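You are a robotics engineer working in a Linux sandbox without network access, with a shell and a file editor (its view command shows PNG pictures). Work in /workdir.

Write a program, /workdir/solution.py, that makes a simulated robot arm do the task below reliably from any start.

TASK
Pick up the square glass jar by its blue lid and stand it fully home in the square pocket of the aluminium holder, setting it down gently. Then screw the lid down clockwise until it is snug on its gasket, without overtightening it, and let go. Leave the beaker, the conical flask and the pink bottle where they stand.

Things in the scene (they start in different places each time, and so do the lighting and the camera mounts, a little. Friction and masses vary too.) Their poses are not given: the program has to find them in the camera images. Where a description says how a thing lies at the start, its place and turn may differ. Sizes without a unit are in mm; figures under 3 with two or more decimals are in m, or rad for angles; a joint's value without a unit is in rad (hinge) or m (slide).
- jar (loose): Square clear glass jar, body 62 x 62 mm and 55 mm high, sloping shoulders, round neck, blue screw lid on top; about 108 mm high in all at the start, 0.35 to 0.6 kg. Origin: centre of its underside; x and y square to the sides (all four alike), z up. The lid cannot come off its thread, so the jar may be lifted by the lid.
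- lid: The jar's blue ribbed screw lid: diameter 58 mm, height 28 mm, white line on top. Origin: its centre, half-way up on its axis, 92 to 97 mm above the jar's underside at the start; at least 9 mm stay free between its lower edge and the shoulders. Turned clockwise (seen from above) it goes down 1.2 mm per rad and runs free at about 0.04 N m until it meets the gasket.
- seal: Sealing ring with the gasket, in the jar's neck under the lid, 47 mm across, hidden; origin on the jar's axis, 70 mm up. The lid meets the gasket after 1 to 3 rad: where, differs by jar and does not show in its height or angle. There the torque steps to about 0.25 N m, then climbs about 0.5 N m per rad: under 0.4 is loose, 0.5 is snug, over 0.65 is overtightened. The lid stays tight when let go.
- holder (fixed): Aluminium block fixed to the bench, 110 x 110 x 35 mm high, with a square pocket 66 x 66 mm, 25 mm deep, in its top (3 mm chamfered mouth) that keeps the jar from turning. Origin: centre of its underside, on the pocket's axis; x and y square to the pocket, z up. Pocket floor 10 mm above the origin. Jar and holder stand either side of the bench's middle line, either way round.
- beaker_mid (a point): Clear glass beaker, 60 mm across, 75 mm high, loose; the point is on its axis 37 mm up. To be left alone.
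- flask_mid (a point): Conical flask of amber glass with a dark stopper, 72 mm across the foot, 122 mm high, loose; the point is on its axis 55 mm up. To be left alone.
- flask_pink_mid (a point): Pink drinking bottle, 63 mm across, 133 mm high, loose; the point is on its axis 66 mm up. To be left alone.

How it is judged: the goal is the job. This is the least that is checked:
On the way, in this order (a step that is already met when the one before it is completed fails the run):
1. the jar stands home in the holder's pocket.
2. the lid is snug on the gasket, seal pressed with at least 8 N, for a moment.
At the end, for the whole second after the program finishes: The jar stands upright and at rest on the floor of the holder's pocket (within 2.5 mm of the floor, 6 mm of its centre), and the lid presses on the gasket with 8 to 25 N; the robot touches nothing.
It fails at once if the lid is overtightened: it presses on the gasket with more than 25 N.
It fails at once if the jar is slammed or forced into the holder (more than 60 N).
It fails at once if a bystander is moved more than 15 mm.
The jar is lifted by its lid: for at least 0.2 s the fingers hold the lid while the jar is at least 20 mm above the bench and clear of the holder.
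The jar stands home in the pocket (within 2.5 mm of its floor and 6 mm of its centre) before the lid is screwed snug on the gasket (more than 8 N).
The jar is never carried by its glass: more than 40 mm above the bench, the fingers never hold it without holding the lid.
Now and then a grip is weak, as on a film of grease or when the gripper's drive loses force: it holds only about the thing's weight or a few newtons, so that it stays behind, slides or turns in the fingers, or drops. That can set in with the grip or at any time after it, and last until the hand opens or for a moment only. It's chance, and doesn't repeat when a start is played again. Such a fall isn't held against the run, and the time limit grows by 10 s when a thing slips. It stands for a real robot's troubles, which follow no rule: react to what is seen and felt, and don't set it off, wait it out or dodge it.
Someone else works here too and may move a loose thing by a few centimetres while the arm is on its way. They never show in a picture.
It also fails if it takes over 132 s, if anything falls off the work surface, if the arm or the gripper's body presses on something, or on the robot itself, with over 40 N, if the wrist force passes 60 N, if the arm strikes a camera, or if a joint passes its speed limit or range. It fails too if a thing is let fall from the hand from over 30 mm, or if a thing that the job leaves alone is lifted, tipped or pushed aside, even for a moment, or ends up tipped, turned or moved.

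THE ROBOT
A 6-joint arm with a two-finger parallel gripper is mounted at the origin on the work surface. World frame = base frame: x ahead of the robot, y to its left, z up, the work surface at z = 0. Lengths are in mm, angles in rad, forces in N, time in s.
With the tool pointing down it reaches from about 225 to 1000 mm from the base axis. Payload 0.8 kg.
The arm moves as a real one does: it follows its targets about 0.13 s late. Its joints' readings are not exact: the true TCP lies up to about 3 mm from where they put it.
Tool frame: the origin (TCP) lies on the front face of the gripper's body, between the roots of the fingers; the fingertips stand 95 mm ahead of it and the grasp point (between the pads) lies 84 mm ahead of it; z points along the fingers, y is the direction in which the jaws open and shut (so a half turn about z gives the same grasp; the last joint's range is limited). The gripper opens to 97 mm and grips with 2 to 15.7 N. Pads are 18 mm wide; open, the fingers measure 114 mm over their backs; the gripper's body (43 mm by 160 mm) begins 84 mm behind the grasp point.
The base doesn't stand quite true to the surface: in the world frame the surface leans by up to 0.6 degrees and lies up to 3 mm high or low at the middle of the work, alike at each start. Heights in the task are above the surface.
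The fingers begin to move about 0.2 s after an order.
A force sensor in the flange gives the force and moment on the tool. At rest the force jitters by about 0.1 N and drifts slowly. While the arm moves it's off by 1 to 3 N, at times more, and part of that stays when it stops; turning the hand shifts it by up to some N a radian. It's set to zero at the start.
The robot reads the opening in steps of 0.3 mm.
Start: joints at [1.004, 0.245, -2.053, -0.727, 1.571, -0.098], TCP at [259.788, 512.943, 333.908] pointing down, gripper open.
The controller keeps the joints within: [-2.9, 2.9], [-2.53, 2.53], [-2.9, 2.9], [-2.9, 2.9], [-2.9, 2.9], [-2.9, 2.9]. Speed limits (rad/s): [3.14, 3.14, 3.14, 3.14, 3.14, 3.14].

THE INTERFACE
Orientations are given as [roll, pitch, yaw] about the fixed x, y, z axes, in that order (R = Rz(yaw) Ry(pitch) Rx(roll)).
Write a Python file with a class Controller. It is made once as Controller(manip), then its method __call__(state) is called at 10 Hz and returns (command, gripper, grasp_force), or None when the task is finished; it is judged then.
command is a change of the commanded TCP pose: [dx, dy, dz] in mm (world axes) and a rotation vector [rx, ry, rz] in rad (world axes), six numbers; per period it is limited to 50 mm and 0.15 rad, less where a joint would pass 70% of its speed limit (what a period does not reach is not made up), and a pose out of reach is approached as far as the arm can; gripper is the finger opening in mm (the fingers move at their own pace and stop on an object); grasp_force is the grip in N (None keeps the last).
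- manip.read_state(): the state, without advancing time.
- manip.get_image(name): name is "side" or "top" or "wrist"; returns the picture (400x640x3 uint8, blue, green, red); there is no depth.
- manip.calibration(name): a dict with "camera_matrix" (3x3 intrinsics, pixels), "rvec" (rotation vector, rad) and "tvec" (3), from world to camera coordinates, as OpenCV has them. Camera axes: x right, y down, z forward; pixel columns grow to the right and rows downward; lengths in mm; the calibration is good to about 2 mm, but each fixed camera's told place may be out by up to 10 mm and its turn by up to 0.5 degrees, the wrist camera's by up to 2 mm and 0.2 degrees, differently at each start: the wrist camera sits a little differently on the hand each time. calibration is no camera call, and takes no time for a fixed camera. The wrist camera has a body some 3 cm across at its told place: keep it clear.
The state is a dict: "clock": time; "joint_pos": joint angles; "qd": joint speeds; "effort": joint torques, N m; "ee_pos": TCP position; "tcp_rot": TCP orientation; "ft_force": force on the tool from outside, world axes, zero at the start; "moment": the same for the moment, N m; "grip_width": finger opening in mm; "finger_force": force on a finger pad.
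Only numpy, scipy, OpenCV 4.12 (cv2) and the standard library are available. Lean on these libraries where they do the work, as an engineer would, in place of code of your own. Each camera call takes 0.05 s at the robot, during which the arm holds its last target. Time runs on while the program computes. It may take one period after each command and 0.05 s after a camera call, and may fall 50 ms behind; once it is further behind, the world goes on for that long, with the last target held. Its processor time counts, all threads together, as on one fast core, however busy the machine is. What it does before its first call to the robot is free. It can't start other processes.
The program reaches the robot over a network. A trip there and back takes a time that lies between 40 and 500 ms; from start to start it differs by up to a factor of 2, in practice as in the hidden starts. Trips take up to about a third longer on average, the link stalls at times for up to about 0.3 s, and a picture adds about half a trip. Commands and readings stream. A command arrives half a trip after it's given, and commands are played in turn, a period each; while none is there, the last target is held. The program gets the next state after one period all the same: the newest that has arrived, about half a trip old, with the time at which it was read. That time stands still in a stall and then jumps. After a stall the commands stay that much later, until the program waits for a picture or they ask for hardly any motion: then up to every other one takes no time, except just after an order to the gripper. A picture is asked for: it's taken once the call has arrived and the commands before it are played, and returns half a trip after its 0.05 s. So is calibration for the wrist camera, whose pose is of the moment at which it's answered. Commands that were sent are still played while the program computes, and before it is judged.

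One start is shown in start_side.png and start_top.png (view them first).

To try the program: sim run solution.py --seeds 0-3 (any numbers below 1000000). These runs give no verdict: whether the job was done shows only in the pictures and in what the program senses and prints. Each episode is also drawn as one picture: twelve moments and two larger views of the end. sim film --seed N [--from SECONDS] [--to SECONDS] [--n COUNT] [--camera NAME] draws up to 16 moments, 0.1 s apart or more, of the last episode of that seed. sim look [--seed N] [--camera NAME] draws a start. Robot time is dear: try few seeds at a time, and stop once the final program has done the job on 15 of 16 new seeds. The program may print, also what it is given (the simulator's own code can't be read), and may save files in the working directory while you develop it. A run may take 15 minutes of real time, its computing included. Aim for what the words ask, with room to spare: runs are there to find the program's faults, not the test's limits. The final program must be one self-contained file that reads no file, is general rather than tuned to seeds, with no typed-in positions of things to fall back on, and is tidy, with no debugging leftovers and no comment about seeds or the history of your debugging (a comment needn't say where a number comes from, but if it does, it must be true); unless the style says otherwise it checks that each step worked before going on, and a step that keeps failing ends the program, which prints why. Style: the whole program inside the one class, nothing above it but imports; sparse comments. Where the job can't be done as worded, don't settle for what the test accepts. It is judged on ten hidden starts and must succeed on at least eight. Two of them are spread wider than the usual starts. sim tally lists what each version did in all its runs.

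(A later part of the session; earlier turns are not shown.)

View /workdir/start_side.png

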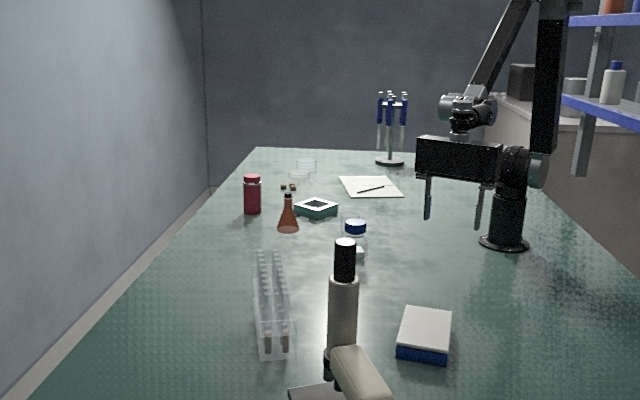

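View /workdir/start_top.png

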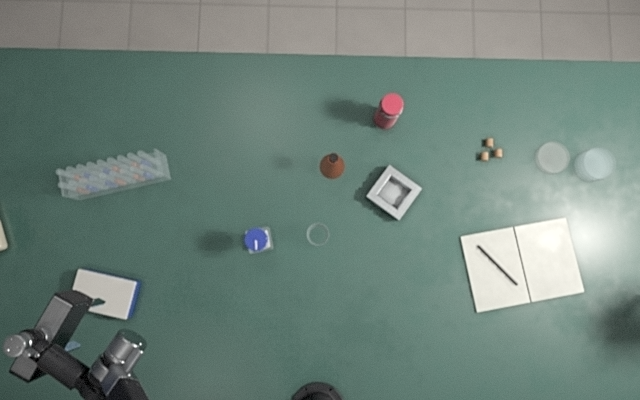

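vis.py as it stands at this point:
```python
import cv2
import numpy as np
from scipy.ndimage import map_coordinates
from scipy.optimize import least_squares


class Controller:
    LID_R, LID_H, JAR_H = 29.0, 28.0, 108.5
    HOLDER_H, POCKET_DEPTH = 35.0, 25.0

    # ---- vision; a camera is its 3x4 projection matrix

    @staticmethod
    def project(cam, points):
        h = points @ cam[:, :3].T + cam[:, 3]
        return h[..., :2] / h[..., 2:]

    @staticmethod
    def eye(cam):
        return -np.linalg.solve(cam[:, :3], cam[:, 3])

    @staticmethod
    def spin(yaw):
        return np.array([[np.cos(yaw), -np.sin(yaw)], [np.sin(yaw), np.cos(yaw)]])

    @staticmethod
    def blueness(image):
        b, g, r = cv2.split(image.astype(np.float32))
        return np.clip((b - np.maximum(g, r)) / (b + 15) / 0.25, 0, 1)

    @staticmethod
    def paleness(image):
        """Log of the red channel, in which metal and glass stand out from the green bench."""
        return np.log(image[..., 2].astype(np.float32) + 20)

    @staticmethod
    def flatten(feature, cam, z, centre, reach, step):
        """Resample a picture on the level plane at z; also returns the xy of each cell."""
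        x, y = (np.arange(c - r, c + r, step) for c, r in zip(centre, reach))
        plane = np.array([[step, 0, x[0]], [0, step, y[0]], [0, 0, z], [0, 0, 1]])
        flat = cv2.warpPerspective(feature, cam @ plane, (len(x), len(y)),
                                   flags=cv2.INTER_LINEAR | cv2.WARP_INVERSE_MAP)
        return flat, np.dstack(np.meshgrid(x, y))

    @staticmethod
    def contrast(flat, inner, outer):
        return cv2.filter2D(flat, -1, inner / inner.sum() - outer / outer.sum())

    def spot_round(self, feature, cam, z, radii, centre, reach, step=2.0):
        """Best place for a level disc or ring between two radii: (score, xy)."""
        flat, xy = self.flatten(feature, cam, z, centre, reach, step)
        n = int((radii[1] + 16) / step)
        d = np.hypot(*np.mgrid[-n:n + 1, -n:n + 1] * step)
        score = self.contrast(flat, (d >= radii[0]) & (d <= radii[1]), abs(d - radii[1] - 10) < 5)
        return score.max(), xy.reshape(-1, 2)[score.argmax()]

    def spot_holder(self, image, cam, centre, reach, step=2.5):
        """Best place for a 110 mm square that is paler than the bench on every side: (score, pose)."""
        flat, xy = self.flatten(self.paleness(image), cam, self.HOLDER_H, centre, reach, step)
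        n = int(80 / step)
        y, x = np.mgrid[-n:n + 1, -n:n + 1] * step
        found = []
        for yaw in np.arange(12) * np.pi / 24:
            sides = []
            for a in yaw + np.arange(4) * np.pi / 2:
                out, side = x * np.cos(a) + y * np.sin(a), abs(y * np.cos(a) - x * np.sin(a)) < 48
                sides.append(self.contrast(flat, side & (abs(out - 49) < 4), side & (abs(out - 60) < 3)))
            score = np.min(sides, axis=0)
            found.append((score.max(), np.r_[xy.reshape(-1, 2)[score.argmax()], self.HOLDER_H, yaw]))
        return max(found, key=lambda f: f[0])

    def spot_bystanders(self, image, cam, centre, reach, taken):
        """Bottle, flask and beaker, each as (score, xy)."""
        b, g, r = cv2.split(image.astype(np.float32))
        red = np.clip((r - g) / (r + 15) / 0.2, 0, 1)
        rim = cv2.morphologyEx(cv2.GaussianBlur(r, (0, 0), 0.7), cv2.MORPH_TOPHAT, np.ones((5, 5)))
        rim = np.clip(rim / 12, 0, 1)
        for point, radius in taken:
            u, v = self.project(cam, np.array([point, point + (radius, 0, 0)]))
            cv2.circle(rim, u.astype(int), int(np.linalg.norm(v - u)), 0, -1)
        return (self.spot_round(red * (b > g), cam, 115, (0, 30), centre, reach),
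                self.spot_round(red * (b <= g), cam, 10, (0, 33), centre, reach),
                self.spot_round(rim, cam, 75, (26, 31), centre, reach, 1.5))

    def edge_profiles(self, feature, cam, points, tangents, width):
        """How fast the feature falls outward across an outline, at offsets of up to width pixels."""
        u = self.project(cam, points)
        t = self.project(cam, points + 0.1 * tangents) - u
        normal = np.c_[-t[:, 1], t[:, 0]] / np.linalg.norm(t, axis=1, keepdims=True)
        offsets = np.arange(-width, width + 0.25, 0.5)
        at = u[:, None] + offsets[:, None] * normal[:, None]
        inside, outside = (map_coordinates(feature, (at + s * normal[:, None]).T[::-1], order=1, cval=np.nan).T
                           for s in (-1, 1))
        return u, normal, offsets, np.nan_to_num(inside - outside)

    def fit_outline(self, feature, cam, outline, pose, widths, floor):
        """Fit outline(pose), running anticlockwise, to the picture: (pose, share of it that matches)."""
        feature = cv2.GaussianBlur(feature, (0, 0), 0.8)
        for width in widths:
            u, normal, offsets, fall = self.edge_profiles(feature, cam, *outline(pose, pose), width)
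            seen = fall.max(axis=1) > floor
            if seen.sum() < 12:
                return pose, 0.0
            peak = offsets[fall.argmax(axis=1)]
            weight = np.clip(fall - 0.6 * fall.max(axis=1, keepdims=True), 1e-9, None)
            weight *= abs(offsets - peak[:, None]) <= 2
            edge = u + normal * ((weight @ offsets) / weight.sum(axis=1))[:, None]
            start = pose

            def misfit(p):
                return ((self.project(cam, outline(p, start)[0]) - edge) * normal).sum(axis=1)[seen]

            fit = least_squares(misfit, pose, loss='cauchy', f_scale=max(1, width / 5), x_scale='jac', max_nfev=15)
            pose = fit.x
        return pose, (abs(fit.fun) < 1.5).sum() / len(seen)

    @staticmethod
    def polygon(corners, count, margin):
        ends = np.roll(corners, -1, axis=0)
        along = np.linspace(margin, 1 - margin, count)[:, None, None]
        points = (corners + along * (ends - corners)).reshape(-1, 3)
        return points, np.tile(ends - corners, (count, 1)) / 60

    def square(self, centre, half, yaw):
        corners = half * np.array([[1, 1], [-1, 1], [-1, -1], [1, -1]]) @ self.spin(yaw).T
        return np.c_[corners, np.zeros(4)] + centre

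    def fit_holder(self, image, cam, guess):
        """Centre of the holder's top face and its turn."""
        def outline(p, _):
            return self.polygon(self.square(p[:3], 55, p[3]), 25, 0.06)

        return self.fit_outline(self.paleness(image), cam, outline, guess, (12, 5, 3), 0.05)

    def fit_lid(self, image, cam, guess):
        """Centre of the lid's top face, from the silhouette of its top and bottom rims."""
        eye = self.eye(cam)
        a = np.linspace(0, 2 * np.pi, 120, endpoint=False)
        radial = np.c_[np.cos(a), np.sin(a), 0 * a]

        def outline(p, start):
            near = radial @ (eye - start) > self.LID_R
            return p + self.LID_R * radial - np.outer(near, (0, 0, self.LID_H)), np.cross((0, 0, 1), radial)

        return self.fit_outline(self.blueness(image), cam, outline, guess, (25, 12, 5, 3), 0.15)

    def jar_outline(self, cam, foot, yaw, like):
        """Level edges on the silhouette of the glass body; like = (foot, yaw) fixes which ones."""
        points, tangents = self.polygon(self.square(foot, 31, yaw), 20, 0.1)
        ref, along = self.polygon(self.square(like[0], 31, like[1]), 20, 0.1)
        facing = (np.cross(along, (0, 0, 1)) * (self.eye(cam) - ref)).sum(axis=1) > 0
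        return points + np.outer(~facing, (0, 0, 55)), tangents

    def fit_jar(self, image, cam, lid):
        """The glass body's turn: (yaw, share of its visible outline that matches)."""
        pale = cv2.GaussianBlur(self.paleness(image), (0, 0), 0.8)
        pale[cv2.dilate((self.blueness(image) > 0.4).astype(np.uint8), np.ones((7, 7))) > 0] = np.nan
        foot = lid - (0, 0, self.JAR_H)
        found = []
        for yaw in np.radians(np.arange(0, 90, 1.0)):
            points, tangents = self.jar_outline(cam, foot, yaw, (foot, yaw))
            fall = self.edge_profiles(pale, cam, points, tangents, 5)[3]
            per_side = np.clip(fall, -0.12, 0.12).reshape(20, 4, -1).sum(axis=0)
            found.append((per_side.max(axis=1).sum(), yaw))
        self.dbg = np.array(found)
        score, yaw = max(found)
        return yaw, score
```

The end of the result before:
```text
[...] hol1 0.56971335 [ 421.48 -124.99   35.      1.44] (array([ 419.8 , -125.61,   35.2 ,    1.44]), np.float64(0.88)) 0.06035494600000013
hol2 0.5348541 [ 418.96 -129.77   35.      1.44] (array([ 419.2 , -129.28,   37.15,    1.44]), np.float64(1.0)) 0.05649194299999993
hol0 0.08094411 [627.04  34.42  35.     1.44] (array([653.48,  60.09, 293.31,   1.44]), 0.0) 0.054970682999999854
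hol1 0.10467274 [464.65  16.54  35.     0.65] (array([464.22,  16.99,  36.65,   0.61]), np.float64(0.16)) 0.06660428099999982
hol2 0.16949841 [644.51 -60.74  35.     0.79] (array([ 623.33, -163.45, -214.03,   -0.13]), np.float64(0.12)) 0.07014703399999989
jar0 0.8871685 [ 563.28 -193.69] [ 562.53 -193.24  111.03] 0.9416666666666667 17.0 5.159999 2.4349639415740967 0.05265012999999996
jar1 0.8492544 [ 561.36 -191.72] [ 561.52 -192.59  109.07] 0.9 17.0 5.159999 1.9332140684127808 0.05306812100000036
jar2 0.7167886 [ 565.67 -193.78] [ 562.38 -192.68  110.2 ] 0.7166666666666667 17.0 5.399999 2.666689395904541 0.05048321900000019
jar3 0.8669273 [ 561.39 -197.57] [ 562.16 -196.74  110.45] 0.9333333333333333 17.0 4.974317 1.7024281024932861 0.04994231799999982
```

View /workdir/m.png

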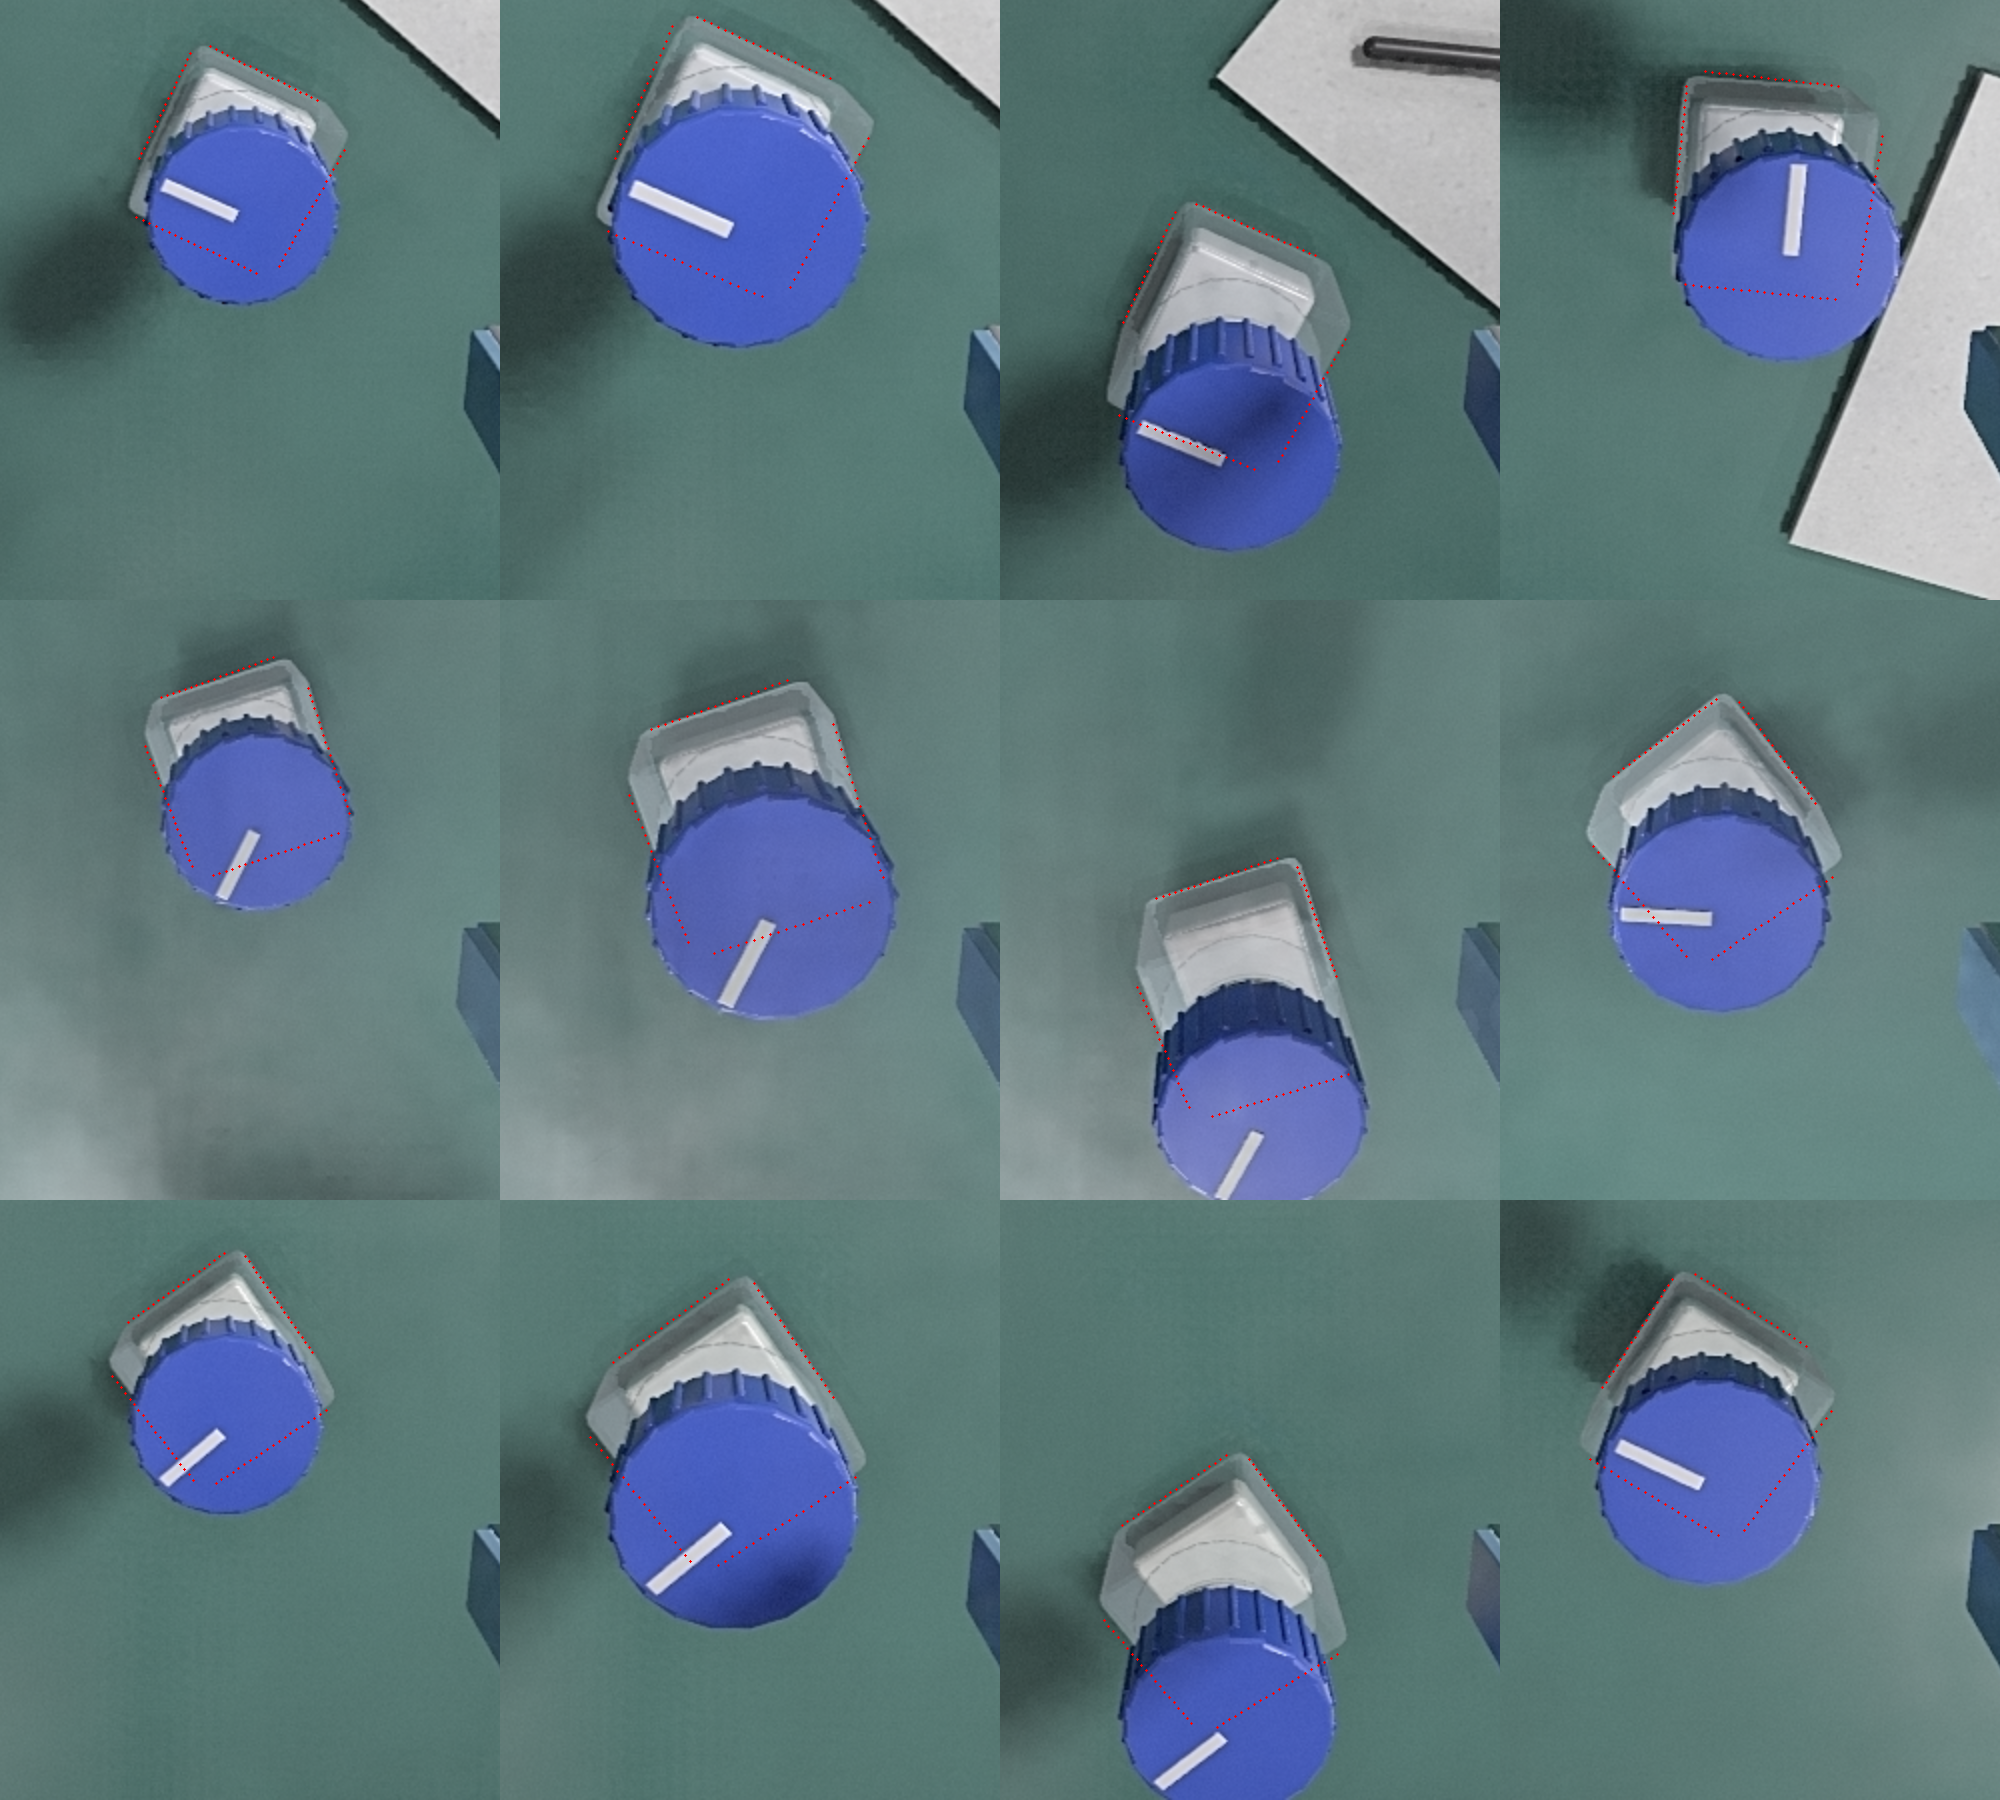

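```bash
cd /workdir; cat > head.py <<'E'
import cv2
import numpy as np
from scipy.ndimage import map_coordinates
from scipy.optimize import least_squares
from scipy.spatial.transform import Rotation


class Controller:
    """Stands the jar in the holder and screws its lid snug. Units: mm, rad, N, N m, s."""

    DT = 0.1
    LID_R, LID_H, JAR_H, JAR_CORNER = 29.0, 28.0, 108.5, 44.0
    HOLDER_H, POCKET_DEPTH, PITCH = 35.0, 25.0, 1.2
    FINGER, OPEN, GRIP = 95.0, 86.0, 15.7
    GRASP = FINGER - LID_H  # TCP above the lid's top when the pads cover the whole lid
    LOOK_Z, CARRY_LOW, CARRY_HIGH = 290.0, 60.0, 165.0
    SEATED, SNUG, TWIST_RANGE = 0.27, 0.51, 1.9
    BENCH = (560.0, 0.0), (400.0, 560.0)  # centre and half size of the searched area

    class Failure(Exception):
        pass

    def __init__(self, manip):
        self.manip = manip
        self.opening = self.OPEN
        self.steps = self.run()

    def __call__(self, state):
        self.state = state
        try:
            command = next(self.steps, None)
        except self.Failure as why:
            print(f'Stopped: {why}')
            return None
        return None if command is None else (command, self.opening, self.GRIP)

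    # ---- the job

    def run(self):
        self.target, self.yaw = self.tcp, self.hand_yaw
        self.mount = np.linalg.inv(self.hand_pose()) @ np.linalg.inv(self.calibration('wrist')[1])
        lid = yield from self.survey()
        for _ in range(5):
            lid = yield from self.find_lid(lid)
            if self.is_home(lid):
                break
            lid = yield from self.transfer(lid)
            if self.is_home(lid) and self.released:
                break
        else:
            raise self.Failure('the jar could not be brought home in the pocket')
        torque = yield from self.screw(lid)
        yield from self.move(self.target + (0, 0, 70), speed=100)
        if not self.is_home(self.see_lid(lid, 30)):
            raise self.Failure('the jar is no longer home in the pocket')
        print(f'Done: jar home, lid snug at {torque:.2f} N m')

    def survey(self):
        """Find everything from above, then measure the holder closely. Returns the lid's rough place."""
        for _ in range(3):
            image, cam = self.look('top')
            lid_score, lid = self.spot_round(self.blueness(image), cam, self.JAR_H, (0, 26), *self.BENCH)
            holder_score, holder = self.spot_holder(image, cam, *self.BENCH)
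            if lid_score > 0.45 and holder_score > 0.12:
                break
            yield from self.wait(3)
        else:
            raise self.Failure('the top camera does not show both the lid and the holder')
        lid = np.r_[lid, self.JAR_H]
        others = self.spot_bystanders(image, cam, *self.BENCH, [(lid - (0, 0, 28), 45), (holder[:3], 60)])
        yield from self.measure_holder(holder[:2])
        shift = self.holder[:2] - holder[:2]
        self.bystanders = np.array([xy + shift for score, xy in others if score > 0.45]).reshape(-1, 2)
        return lid + np.r_[shift, 0]

    def measure_holder(self, xy):
        """Two views at different hand turns give the holder's pose and the camera's sideways offset."""
        views = []
        for twist in (0.9, -0.9):
            yaw = np.arctan2(xy[1], xy[0]) + twist
            for height in (270, 300, 245):
                yield from self.move(np.r_[xy - self.spin(yaw) @ (28, 0), height], yaw)
                image, cam = self.look()
                guess = self.spot_holder(image, cam, xy, (110, 110))[1]
                pose, match = self.fit_holder(image, cam, guess)
                if match > 0.6 and abs(pose[2] - self.HOLDER_H) < 15:
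                    break
            else:
                raise self.Failure('the wrist camera cannot make out the holder')
            views.append((pose, self.spin(self.hand_yaw)))
            xy = pose[:2]
        (a, turn_a), (b, turn_b) = views
        offset = np.linalg.solve(turn_a - turn_b, a[:2] - b[:2])
        if np.linalg.norm(offset) > 12 or abs(self.quarter(b[3] - a[3])) > 0.05:
            raise self.Failure('the two views of the holder disagree')
        self.mount[:2, 3] -= offset * (1, -1)
        self.holder = np.r_[a[:2] - turn_a @ offset, (a[2] + b[2]) / 2]
        self.holder_yaw = a[3] + self.quarter(b[3] - a[3]) / 2

    def find_lid(self, guess):
        """Hover over the jar and measure its lid; from higher up if it is not where it was."""
        self.opening = self.OPEN
        for height in (self.LOOK_Z, 420):
            if self.target[2] < self.LOOK_Z - 10:
                yield from self.move(np.r_[self.target[:2], self.LOOK_Z], speed=150, settle=False)
            yield from self.move(np.r_[guess[:2], height], self.grasp_yaw(guess))
            lid = self.see_lid(guess, height - 150)
            if lid is not None:
                return lid
        raise self.Failure('no upright jar in sight; it may have fallen over')

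    def is_home(self, lid):
        if lid is None:
            return False
        seated = self.holder[2] - self.POCKET_DEPTH + self.JAR_H
        return np.linalg.norm(lid[:2] - self.holder[:2]) < 6 and abs(lid[2] - seated + 2) < 10

    def grasp_yaw(self, lid):
        """The hand turn nearest to straight ahead that keeps the fingers away from the bystanders."""
        def cost(twist):
            finger = self.spin(ahead + twist) @ (0, self.OPEN / 2)
            return abs(twist) + 0.1 * max(0, 50 - self.gaps(np.array([lid[:2] + finger, lid[:2] - finger])).min())

        ahead = np.arctan2(lid[1], lid[0])
        return ahead + min(np.linspace(-1.4, 1.4, 15), key=cost)

    def transfer(self, lid):
        """One try at bringing the jar into the pocket. Returns where the lid is thought to be."""
        self.released = False
        lid, straddled = yield from self.straddle(lid)
        if not straddled or not (yield from self.close()):
            return lid
        stand = self.target.copy()
        route, height = self.plan(lid[:2])
        yield from self.move(stand + (0, 0, 12), speed=40)
        held = self.see_lid(lid + (0, 0, 12), 25)
        if self.holding and held is not None and held[2] - lid[2] > 8:
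            yield from self.move(np.r_[stand[:2], height + self.JAR_H + self.GRASP], speed=100)
            held = self.see_held()
        if held is None or not self.holding or self.tcp[2] - held[2] > self.GRASP + 4:
            print('The jar slips in the fingers: setting it down to grip again')
            if held is not None and self.holding:
                yield from self.lower(self.target[2] - (held[2] - lid[2]))
            yield from self.release()
            return lid
        jar_yaw = self.fit_jar(*self.picture, held)
        if jar_yaw is None:
            jar_yaw = self.standing_yaw
        if jar_yaw is None:
            raise self.Failure('cannot see how the glass body is turned')
        jar_from_mark = jar_yaw - self.see_mark(*self.picture, held)
        ahead = np.arctan2(self.holder[1], self.holder[0])
        yaw = ahead + self.quarter(self.yaw + self.holder_yaw - jar_yaw - ahead)
        route = np.c_[route + self.target[:2] - route[0], np.full(len(route), self.target[2])]
        yield from self.follow(route, yaw, speed=170, abort=lambda: not self.holding)
        if self.holding and height > self.CARRY_LOW:
            yield from self.move(self.target - (0, 0, height - self.CARRY_LOW), speed=100)
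        if not (yield from self.insert(jar_from_mark)):
            print('The jar has dropped: looking for it')
            return np.r_[self.tcp[:2], self.JAR_H]
        yield from self.release()
        self.released = True
        lid = self.see_held()
        return np.r_[self.tcp[:2], self.JAR_H] if lid is None else lid

    def straddle(self, lid):
        """Bring the open fingers round the lid, looking again on the way: (lid, whether they are there)."""
        for _ in range(4):
            yield from self.move(lid + (0, 0, self.FINGER + 14), self.grasp_yaw(lid), speed=120)
            seen = self.see_lid(lid, 70)
            if seen is None:
                break
            lid, moved = seen, np.linalg.norm(seen[:2] - self.tcp[:2])
            if moved > 7:
                continue
            self.standing_yaw = self.fit_jar(*self.picture, lid)
            force = self.force[2]
            yield from self.follow([self.target, self.target + lid + (0, 0, self.GRASP) - self.tcp], self.yaw,
                                   speed=35, abort=lambda: self.force[2] - force > 6)
            seen = yield from self.centre_on_lid()
            return (lid, False) if seen is None else (seen, True)
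        return lid, False

    def centre_on_lid(self):
        """Last correction with the lid between the open fingers; None if it is not there."""
        lid = self.see_held()
        if lid is None or np.linalg.norm(lid + (0, 0, self.GRASP) - self.tcp) > 12:
            return None
        error = lid + (0, 0, self.GRASP) - self.tcp
        if np.linalg.norm(error) > 0.5:
            yield from self.move(self.target + error, speed=30)
        return lid

    def gaps(self, points):
        """Distance from each point to the nearest bystander's outside."""
        return np.linalg.norm(points[..., None, :] - self.bystanders, axis=-1).min(axis=-1, initial=1e3) - 33

    def plan(self, start):
        """A low curve round the bystanders, or else a high one over them: (route, height of the jar's foot)."""
        goal = self.holder[:2]
        t = np.linspace(0, 1, 41)[:, None]
        pulls = np.array([(x, y) for x in np.arange(-400, 81, 40) for y in (-100, 0, 100)])
        routes = (start * (1 - t) ** 3 + 3 * (start + pulls[:, None, None]) * t * (1 - t) ** 2
                  + 3 * (goal + pulls[None, :, None]) * t ** 2 * (1 - t) + goal * t ** 3).reshape(-1, len(t), 2)
        lengths = np.linalg.norm(np.diff(routes, axis=1), axis=2)
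        gaps = self.gaps(routes) - self.JAR_CORNER
        reach = np.linalg.norm(routes, axis=2)
        cost = (lengths * (1 + (np.clip(70 - gaps[:, 1:], 0, None) / 15) ** 2)).sum(axis=1)
        allowed = (reach.min(axis=1) >= min(280, reach[0, 0], reach[0, -1]) - 1) \
            & (abs(routes[..., 1]).max(axis=1) <= max(abs(start[1]), abs(goal[1])) + 20) \
            & (gaps.min(axis=1) >= min(25, gaps[0, 0] - 2, gaps[0, -1] - 2))
        if len(self.bystanders) < 3 or not allowed.any():
            return start + t * (goal - start), self.CARRY_HIGH
        return routes[np.where(allowed, cost, np.inf).argmin()], self.CARRY_LOW

    def insert(self, jar_from_mark):
        """Line the jar up with the pocket and set it on the floor. False if it has left the fingers."""
        for nudge in ((0, 0), (0, 0), (3, 0), (-3, 0), (0, 3), (0, -3)):
            lid = self.see_held()
            if lid is None or not self.holding:
                return False
            turn = self.quarter(self.holder_yaw - jar_from_mark - self.see_mark(*self.picture, lid))
            error = self.holder + np.r_[self.spin(self.yaw) @ nudge, self.JAR_H + 9] - lid
            yield from self.move(self.target + error, self.yaw + turn, speed=50)
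            above = self.target.copy()
            floor = above[2] - 9 - self.POCKET_DEPTH
            touched = yield from self.lower(floor, self.POCKET_DEPTH)
            if not self.holding:
                return False
            if touched and self.tcp[2] < floor + 9:
                return True
            lid = self.see_held()
            if self.is_home(lid):
                return True
            print('The jar did not go home: lifting it to line up again')
            yield from self.move(np.r_[self.target[:2], above[2] + 10], speed=40)
        raise self.Failure('the jar does not enter the pocket')

    def lower(self, floor, mouth=0.0):
        """Descend until the jar's weight is borne, slowly near the floor and the mouth above it."""
        hanging = (yield from self.tare())[:3]
        while self.target[2] > floor - 9 and self.holding:
            load = self.force - hanging
            if load[2] > 4.5:
                yield from self.settle()
                if self.force[2] - hanging[2] > 2.5:
                    return True
            height = self.target[2] - floor
            speed = 5 if height < 6 else 8 if abs(height - mouth) < 6 else 18
            yield self.step(np.r_[self.give(load[:2], 3), -speed * self.DT])
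        return False

    def screw(self, lid):
        """Turn the lid in strokes, each with a fresh grip and sensor zero. Returns the final torque."""
        self.on_gasket = False
        if self.tcp[2] - lid[2] > self.GRASP + 15 and not (yield from self.straddle(lid))[1]:
            raise self.Failure('cannot get the fingers round the lid')
        for _ in range(7):
            if not self.on_gasket or self.twist > self.TWIST_RANGE - 0.4:
                start = 0.0 if self.on_gasket else -self.TWIST_RANGE
                yield from self.move(self.target, self.yaw + self.twist - start)
            if not self.is_home((yield from self.centre_on_lid())):
                raise self.Failure('the lid is not where a jar at home would have it')
            zero = yield from self.tare()
            torque = (yield from self.stroke(zero)) if (yield from self.close()) else None
            yield from self.release()
            if torque is not None:
                return torque
        raise self.Failure('the lid does not come snug')

    def stroke(self, zero):
        """Turn clockwise. Returns the torque once the lid is snug, None if a new grip is needed first."""
        start, recent, peak, peak_at = self.hand_yaw, [0.0] * 3, 0.0, 0.0
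        while self.twist < self.TWIST_RANGE + 0.4 and self.holding:
            turned = start - self.hand_yaw
            recent = recent[1:] + [self.state['moment'][2] - zero[5]]
            torque, load = np.median(recent), self.force - zero[:3]
            if torque > peak + 0.02:
                peak, peak_at = torque, turned
            # The sensor's zero wanders as the hand turns, so only a short stroke may finish the job.
            if turned > 0.9 and torque > self.SEATED:
                self.on_gasket = True
                break
            if torque > self.SNUG:
                yield from self.settle()
                return torque
            self.on_gasket |= torque > self.SEATED
            if peak > 0.2 and turned - peak_at > 0.3 or self.on_gasket and turned > 0.9:
                print('The fingers slip on the lid: gripping again')
                break
            if np.linalg.norm(load) > 35:
                break
            speed = 0.6 if not self.on_gasket else 0.25 if torque < 0.42 else 0.12
            turn = speed * self.DT if self.hand_yaw - self.yaw < 0.6 * speed + 0.05 else 0.0
            yield self.step(np.r_[self.give(load[:2], 3 + 4 * min(turned, 2)),
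                                  self.give(load[2:] - 2, 2) - self.PITCH * turn], -turn)
        yield from self.settle()
        return None

    # ---- arm and gripper

    @property
    def tcp(self):
        return np.array(self.state['ee_pos'], float)

    @property
    def force(self):
        return np.array(self.state['ft_force'], float)

    @property
    def twist(self):
        return self.state['joint_pos'][5]

    @property
    def hand_yaw(self):
        """The hand's yaw, unwrapped by way of the joints."""
        rough = self.state['joint_pos'][0] - self.twist
        return rough + (self.state['tcp_rot'][2] - rough + np.pi) % (2 * np.pi) - np.pi

    @property
    def holding(self):
        return abs(self.state['grip_width'] - 2 * self.LID_R) < 6

    def hand_pose(self):
        pose = np.eye(4)
        pose[:3] = np.c_[Rotation.from_euler('xyz', self.state['tcp_rot']).as_matrix(), self.tcp]
        return pose

    @staticmethod
    def quarter(angle):
        """The smallest turn that does the same to a square."""
        return (angle + np.pi / 4) % (np.pi / 2) - np.pi / 4

    @staticmethod
    def give(load, deadband):
        """A small step with the force, for the part of it beyond the deadband."""
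        size = max(np.linalg.norm(load), 1e-6)
        return load / size * np.clip(0.02 * (size - deadband), 0, 0.3)

    def step(self, shift=(0, 0, 0), turn=0.0):
        self.target, self.yaw = self.target + shift, self.yaw + turn
        return np.r_[shift, 0, 0, turn]

    def wait(self, periods):
        for _ in range(periods):
            yield self.step()

    def settle(self):
        """Wait until fresh readings show the arm at rest."""
        since = self.state['clock']
        for _ in range(25):
            yield self.step()
            if self.state['clock'] > since + 0.35 and np.abs(self.state['qd']).max() < 0.012:
                return

    def tare(self):
        readings = []
        for _ in range(4):
            yield self.step()
            readings.append(np.r_[self.force, self.state['moment']])
        return np.mean(readings, axis=0)

    def move(self, goal, yaw=None, speed=330, settle=True):
        yield from self.follow([self.target, goal], self.yaw if yaw is None else yaw, speed, settle=settle)

    def follow(self, route, yaw, speed, abort=lambda: False, settle=True):
        """Run along a polyline, starting and stopping smoothly; speed is the peak."""
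        route, first = np.array(route, float), self.yaw
        along = np.r_[0, np.cumsum(np.linalg.norm(np.diff(route, axis=0), axis=1) + 1e-9)]
        swing = np.ptp(np.arctan2(route[:, 1], route[:, 0]))
        duration = max(along[-1] / speed, abs(yaw - first) / 1.3, (abs(yaw - first) + swing) / 1.7, 0.1)
        ramp = min(4, int(duration / self.DT))
        pace = np.convolve(np.ones(int(duration / self.DT) + 1), np.ones(ramp + 1))
        for share in np.cumsum(pace) / pace.sum():
            if abort():
                break
            point = [np.interp(share * along[-1], along, axis) for axis in route.T]
            yield self.step(point - self.target, first + share * (yaw - first) - self.yaw)
        if settle:
            yield from self.settle()

    def close(self):
        self.opening = 40.0
        for _ in range(20):
            yield self.step()
            if self.holding and self.state['finger_force'] > 0.7 * self.GRIP:
                break
        yield from self.wait(2)
        return self.holding

    def release(self):
        self.opening = self.OPEN
        for _ in range(30):
            yield self.step()
            if self.state['grip_width'] > self.OPEN - 4:
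                return
        raise self.Failure('the gripper does not open')

    # ---- cameras; a camera is its 3x4 projection matrix

    def calibration(self, name):
        told = self.manip.calibration(name)
        pose = np.eye(4)
        pose[:3] = np.c_[cv2.Rodrigues(np.array(told['rvec'], float))[0], np.ravel(told['tvec'])]
        if name == 'wrist':
            self.lens = np.array(told['camera_matrix'])
        return np.array(told['camera_matrix']), pose

    def look(self, name='wrist'):
        image = self.manip.get_image(name)
        self.state = self.manip.read_state()
        lens, pose = (self.lens, np.linalg.inv(self.hand_pose() @ self.mount)) if name == 'wrist' \
            else self.calibration(name)
        self.picture = image, lens @ pose[:3]
        return self.picture

    def see_lid(self, guess, reach):
        """Centre of the lid's top from a new wrist picture, or None."""
        image, cam = self.look()
        blue = self.blueness(image)
        score, xy = self.spot_round(blue, cam, guess[2] - 6, (0, 26), guess[:2], (reach + 45, reach + 45))
        if score < 0.3:
            return None
        lid, match = self.fit_lid(blue, cam, np.r_[xy, guess[2]])
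        return lid if match > 0.4 and lid[2] > self.JAR_H - 20 else None

    def see_held(self):
        return self.see_lid(self.tcp - (0, 0, self.GRASP), 20)

    def see_mark(self, image, cam, lid):
        """Direction of the white line on the lid."""
        flat, xy = self.flatten(self.blueness(image), cam, lid[2], lid[:2], (30, 30), 0.4)
        xy = xy - lid[:2]
        line = xy[(flat < 0.4) & (np.linalg.norm(xy, axis=2) < 25)]
        if len(line) < 50:
            raise self.Failure('the white line on the lid does not show')
        along = cv2.fitLine(line.astype(np.float32), cv2.DIST_HUBER, 0, 0.01, 0.01).ravel()
        return np.arctan2(along[1], along[0])

E
cat > build.py <<'E'
v=open('vis.py').read()
v=v[v.index("    @staticmethod\n    def project"):v.index("    def jar_outline")]
v=v.replace("def fit_lid(self, image, cam, guess)","def fit_lid(self, blue, cam, guess)").replace("self.fit_outline(self.blueness(image), cam, outline","self.fit_outline(blue, cam, outline")
v+='''    def fit_jar(self, image, cam, lid):
        """The glass body's turn, from the level edges of its silhouette; None if they do not show."""
        pale = cv2.GaussianBlur(self.paleness(image), (0, 0), 1.0)
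        a = np.linspace(0, 2 * np.pi, 40)
        rim = lid + (self.LID_R + 2) * np.c_[np.cos(a), np.sin(a), 0 * a]
        hidden = self.project(cam, np.r_[rim, rim - (0, 0, self.LID_H)]).astype(np.int32)
        pale[cv2.fillConvexPoly(np.zeros(pale.shape, np.uint8), cv2.convexHull(hidden), 1) > 0] = np.nan
        yaws, scores = np.radians(np.arange(0, 90, 0.75)), []
        for yaw in yaws:
            points, tangents = self.polygon(self.square(lid - (0, 0, self.JAR_H), 31, yaw), 20, 0.1)
            facing = (np.cross(tangents, (0, 0, 1)) * (self.eye(cam) - points)).sum(axis=1) > 0
            fall = self.edge_profiles(pale, cam, points + np.outer(~facing, (0, 0, 55)), tangents, 6)[3]
            sides = (fall / (abs(fall) + 0.15)).reshape(20, 4, -1).sum(axis=0)
            scores.append(sides.max(axis=1).sum())
        best = int(np.argmax(scores))
        rival = np.array(scores)[abs(self.quarter(yaws - yaws[best])) > 0.2].max()
        return yaws[best] if scores[best] > 1.2 * rival else None
'''
open('solution.py','w').write(open('head.py').read()+v)
E
python3 build.py
cat > wrap.py <<'E'

import pickle, time
_Base = Controller
class Controller(_Base):
    INJECT = None
    def __init__(s, m):
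        super().__init__(m); s.log=[]; s.pics=[]; s.name=None
        np.set_printoptions(precision=2, suppress=True)
    def say(s,*a): print(f"{s.state['clock']:.1f}",*a)
    def __call__(s, st):
        try: r = super().__call__(st)
        except Exception:
            import traceback; print(traceback.format_exc()); r=None
        g=s.steps; n=[]
        while g is not None and getattr(g,'gi_frame',None): n.append(g.__name__); g=g.gi_yieldfrom
        s.log.append((st,s.target.copy(),s.yaw,'/'.join(n[1:])))
        if r is None or st['clock']>130:
            f=f"d/r_{s.holder[0]:.0f}_{s.holder[1]:.0f}.pk" if hasattr(s,'holder') else 'd/r_x.pk'
            pickle.dump((s.log,s.pics),open(f,'wb')); print(f)
        elif s.INJECT: r=s.INJECT(r,n)
        return r
    def look(s,name='wrist'):
        r=super().look(name); s.pics.append((name,*r,s.state)); return r
    def fit_holder(s,*a):
        r=super().fit_holder(*a); s.say('holder',*r); return r
    def measure_holder(s,xy):
        m=s.mount.copy(); yield from super().measure_holder(xy); s.say('H',s.holder,np.degrees(s.holder_yaw).round(1),'top',xy,'off',(s.mount-m)[:2,3])
    def fit_lid(s,*a):
        r=super().fit_lid(*a); s.say('lid',r[0],f'{r[1]:.2f}','hand',np.r_[s.spin(-s.hand_yaw)@(r[0]-s.tcp)[:2],(r[0]-s.tcp)[2]]); return r
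    def fit_jar(s,*a):
        r=super().fit_jar(*a); s.say('jar',r if r is None else np.degrees(r).round(1)); return r
    def see_mark(s,*a):
        r=super().see_mark(*a); s.say('mark-hand',(np.degrees(r-s.hand_yaw)%180).round(1)); return r
    def plan(s,a):
        r=super().plan(a); s.say('plan',r[1],'gap',(s.gaps(r[0]).min()-44).round(),'n',len(s.bystanders)); return r
    def lower(s,fl,*a):
        r=yield from super().lower(fl,*a); s.say('lower',r,(s.tcp[2]-fl).round(1)); return r
    def stroke(s,z):
        y=s.hand_yaw; r=yield from super().stroke(z); s.say('stroke',r,f"turned {y-s.hand_yaw:.2f} now {s.state['moment'][2]-z[5]:.2f}",s.force-z[:3]); return r
E
cat > plot.py <<'E'
import pickle,sys,numpy as np
log,pics=pickle.load(open(sys.argv[1],'rb')); a,b=float(sys.argv[2]),float(sys.argv[3]); k=int(sys.argv[4]) if len(sys.argv)>4 else 1
np.set_printoptions(precision=1,suppress=True,linewidth=200,floatmode='fixed')
for st,t,y,n in log[::k]:
    if a<=st['clock']<=b: print(f"{st['clock']:.2f} z{st['ee_pos'][2]:.1f} e{st['ee_pos']-t} q6 {st['joint_pos'][5]:.3f} F{st['ft_force']} Mz {st['moment'][2]:.3f} ef {st['effort'][5]:.3f} w{st['grip_width']:.1f} f{st['finger_force']:.1f} {n[-22:]}")
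E
cat solution.py wrap.py > dev.py; sim run dev.py --seeds 1
```

```text
seed 1: ran (53.0 s, 0.64 s of it while the program computed)
  peaks (forces smoothed over 0.04 s; joint_speed as a share of its limit): {'wrist_N': 18.91, 'joint_speed': 0.4}
  printed:
    4.4 holder [ 417.82 -128.43   35.75    1.44] 0.98
    7.6 holder [ 421.6  -125.11   35.08    1.44] 1.0
    7.6 H [ 420.98 -128.22   35.41] 82.6 top [ 412.5 -112.5] off [2.67 1.7 ]
    11.2 lid [409.09 314.46 109.38] 0.96 hand [   2.73    2.75 -181.4 ]
    13.2 lid [408.65 314.29 107.34] 0.77 hand [  -0.77    0.03 -111.89]
    13.2 jar 57.0
    15.7 lid [408.54 314.32 106.87] 0.70 hand [ -0.06   0.03 -67.44]
    16.6 plan 60.0 gap 69.0 n 3
    18.3 lid [407.53 313.53 117.38] 0.66 hand [ -1.06  -0.01 -68.56]
    20.2 lid [407.71 313.65 167.59] 0.66 hand [ -1.03  -0.02 -68.56]
    20.2 jar 57.7
    20.2 mark-hand 156.9
    24.6 lid [ 420.11 -127.59  168.12] 0.69 hand [ -0.94   0.07 -68.16]
    24.6 mark-hand 156.7
    31.0 lower True -0.6
    32.2 lid [ 422.66 -129.17  118.53] 0.71 hand [  0.7    0.15 -64.81]
    35.3 lid [ 423.46 -131.    118.16] 0.64 hand [ -2.27  -1.91 -64.98]
    43.3 stroke None turned 2.93 now 0.41 [-13.88  10.93   7.17]
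    44.4 lid [ 422.41 -127.25  114.14] 0.62 hand [ -4.1   -0.55 -66.31]
    48.5 stroke 0.5186182321776609 turned 0.27 now 0.55 [-0.86  6.72  5.86]
    51.6 lid [ 421.73 -127.06  116.26] 0.89 hand [   0.29   -0.13 -134.37]
    Done: jar home, lid snug at 0.52 N m
    d/r_421_-128.pk
seed 1 drawn, picture: /workdir/pics/film_5_1.png
1 run
```

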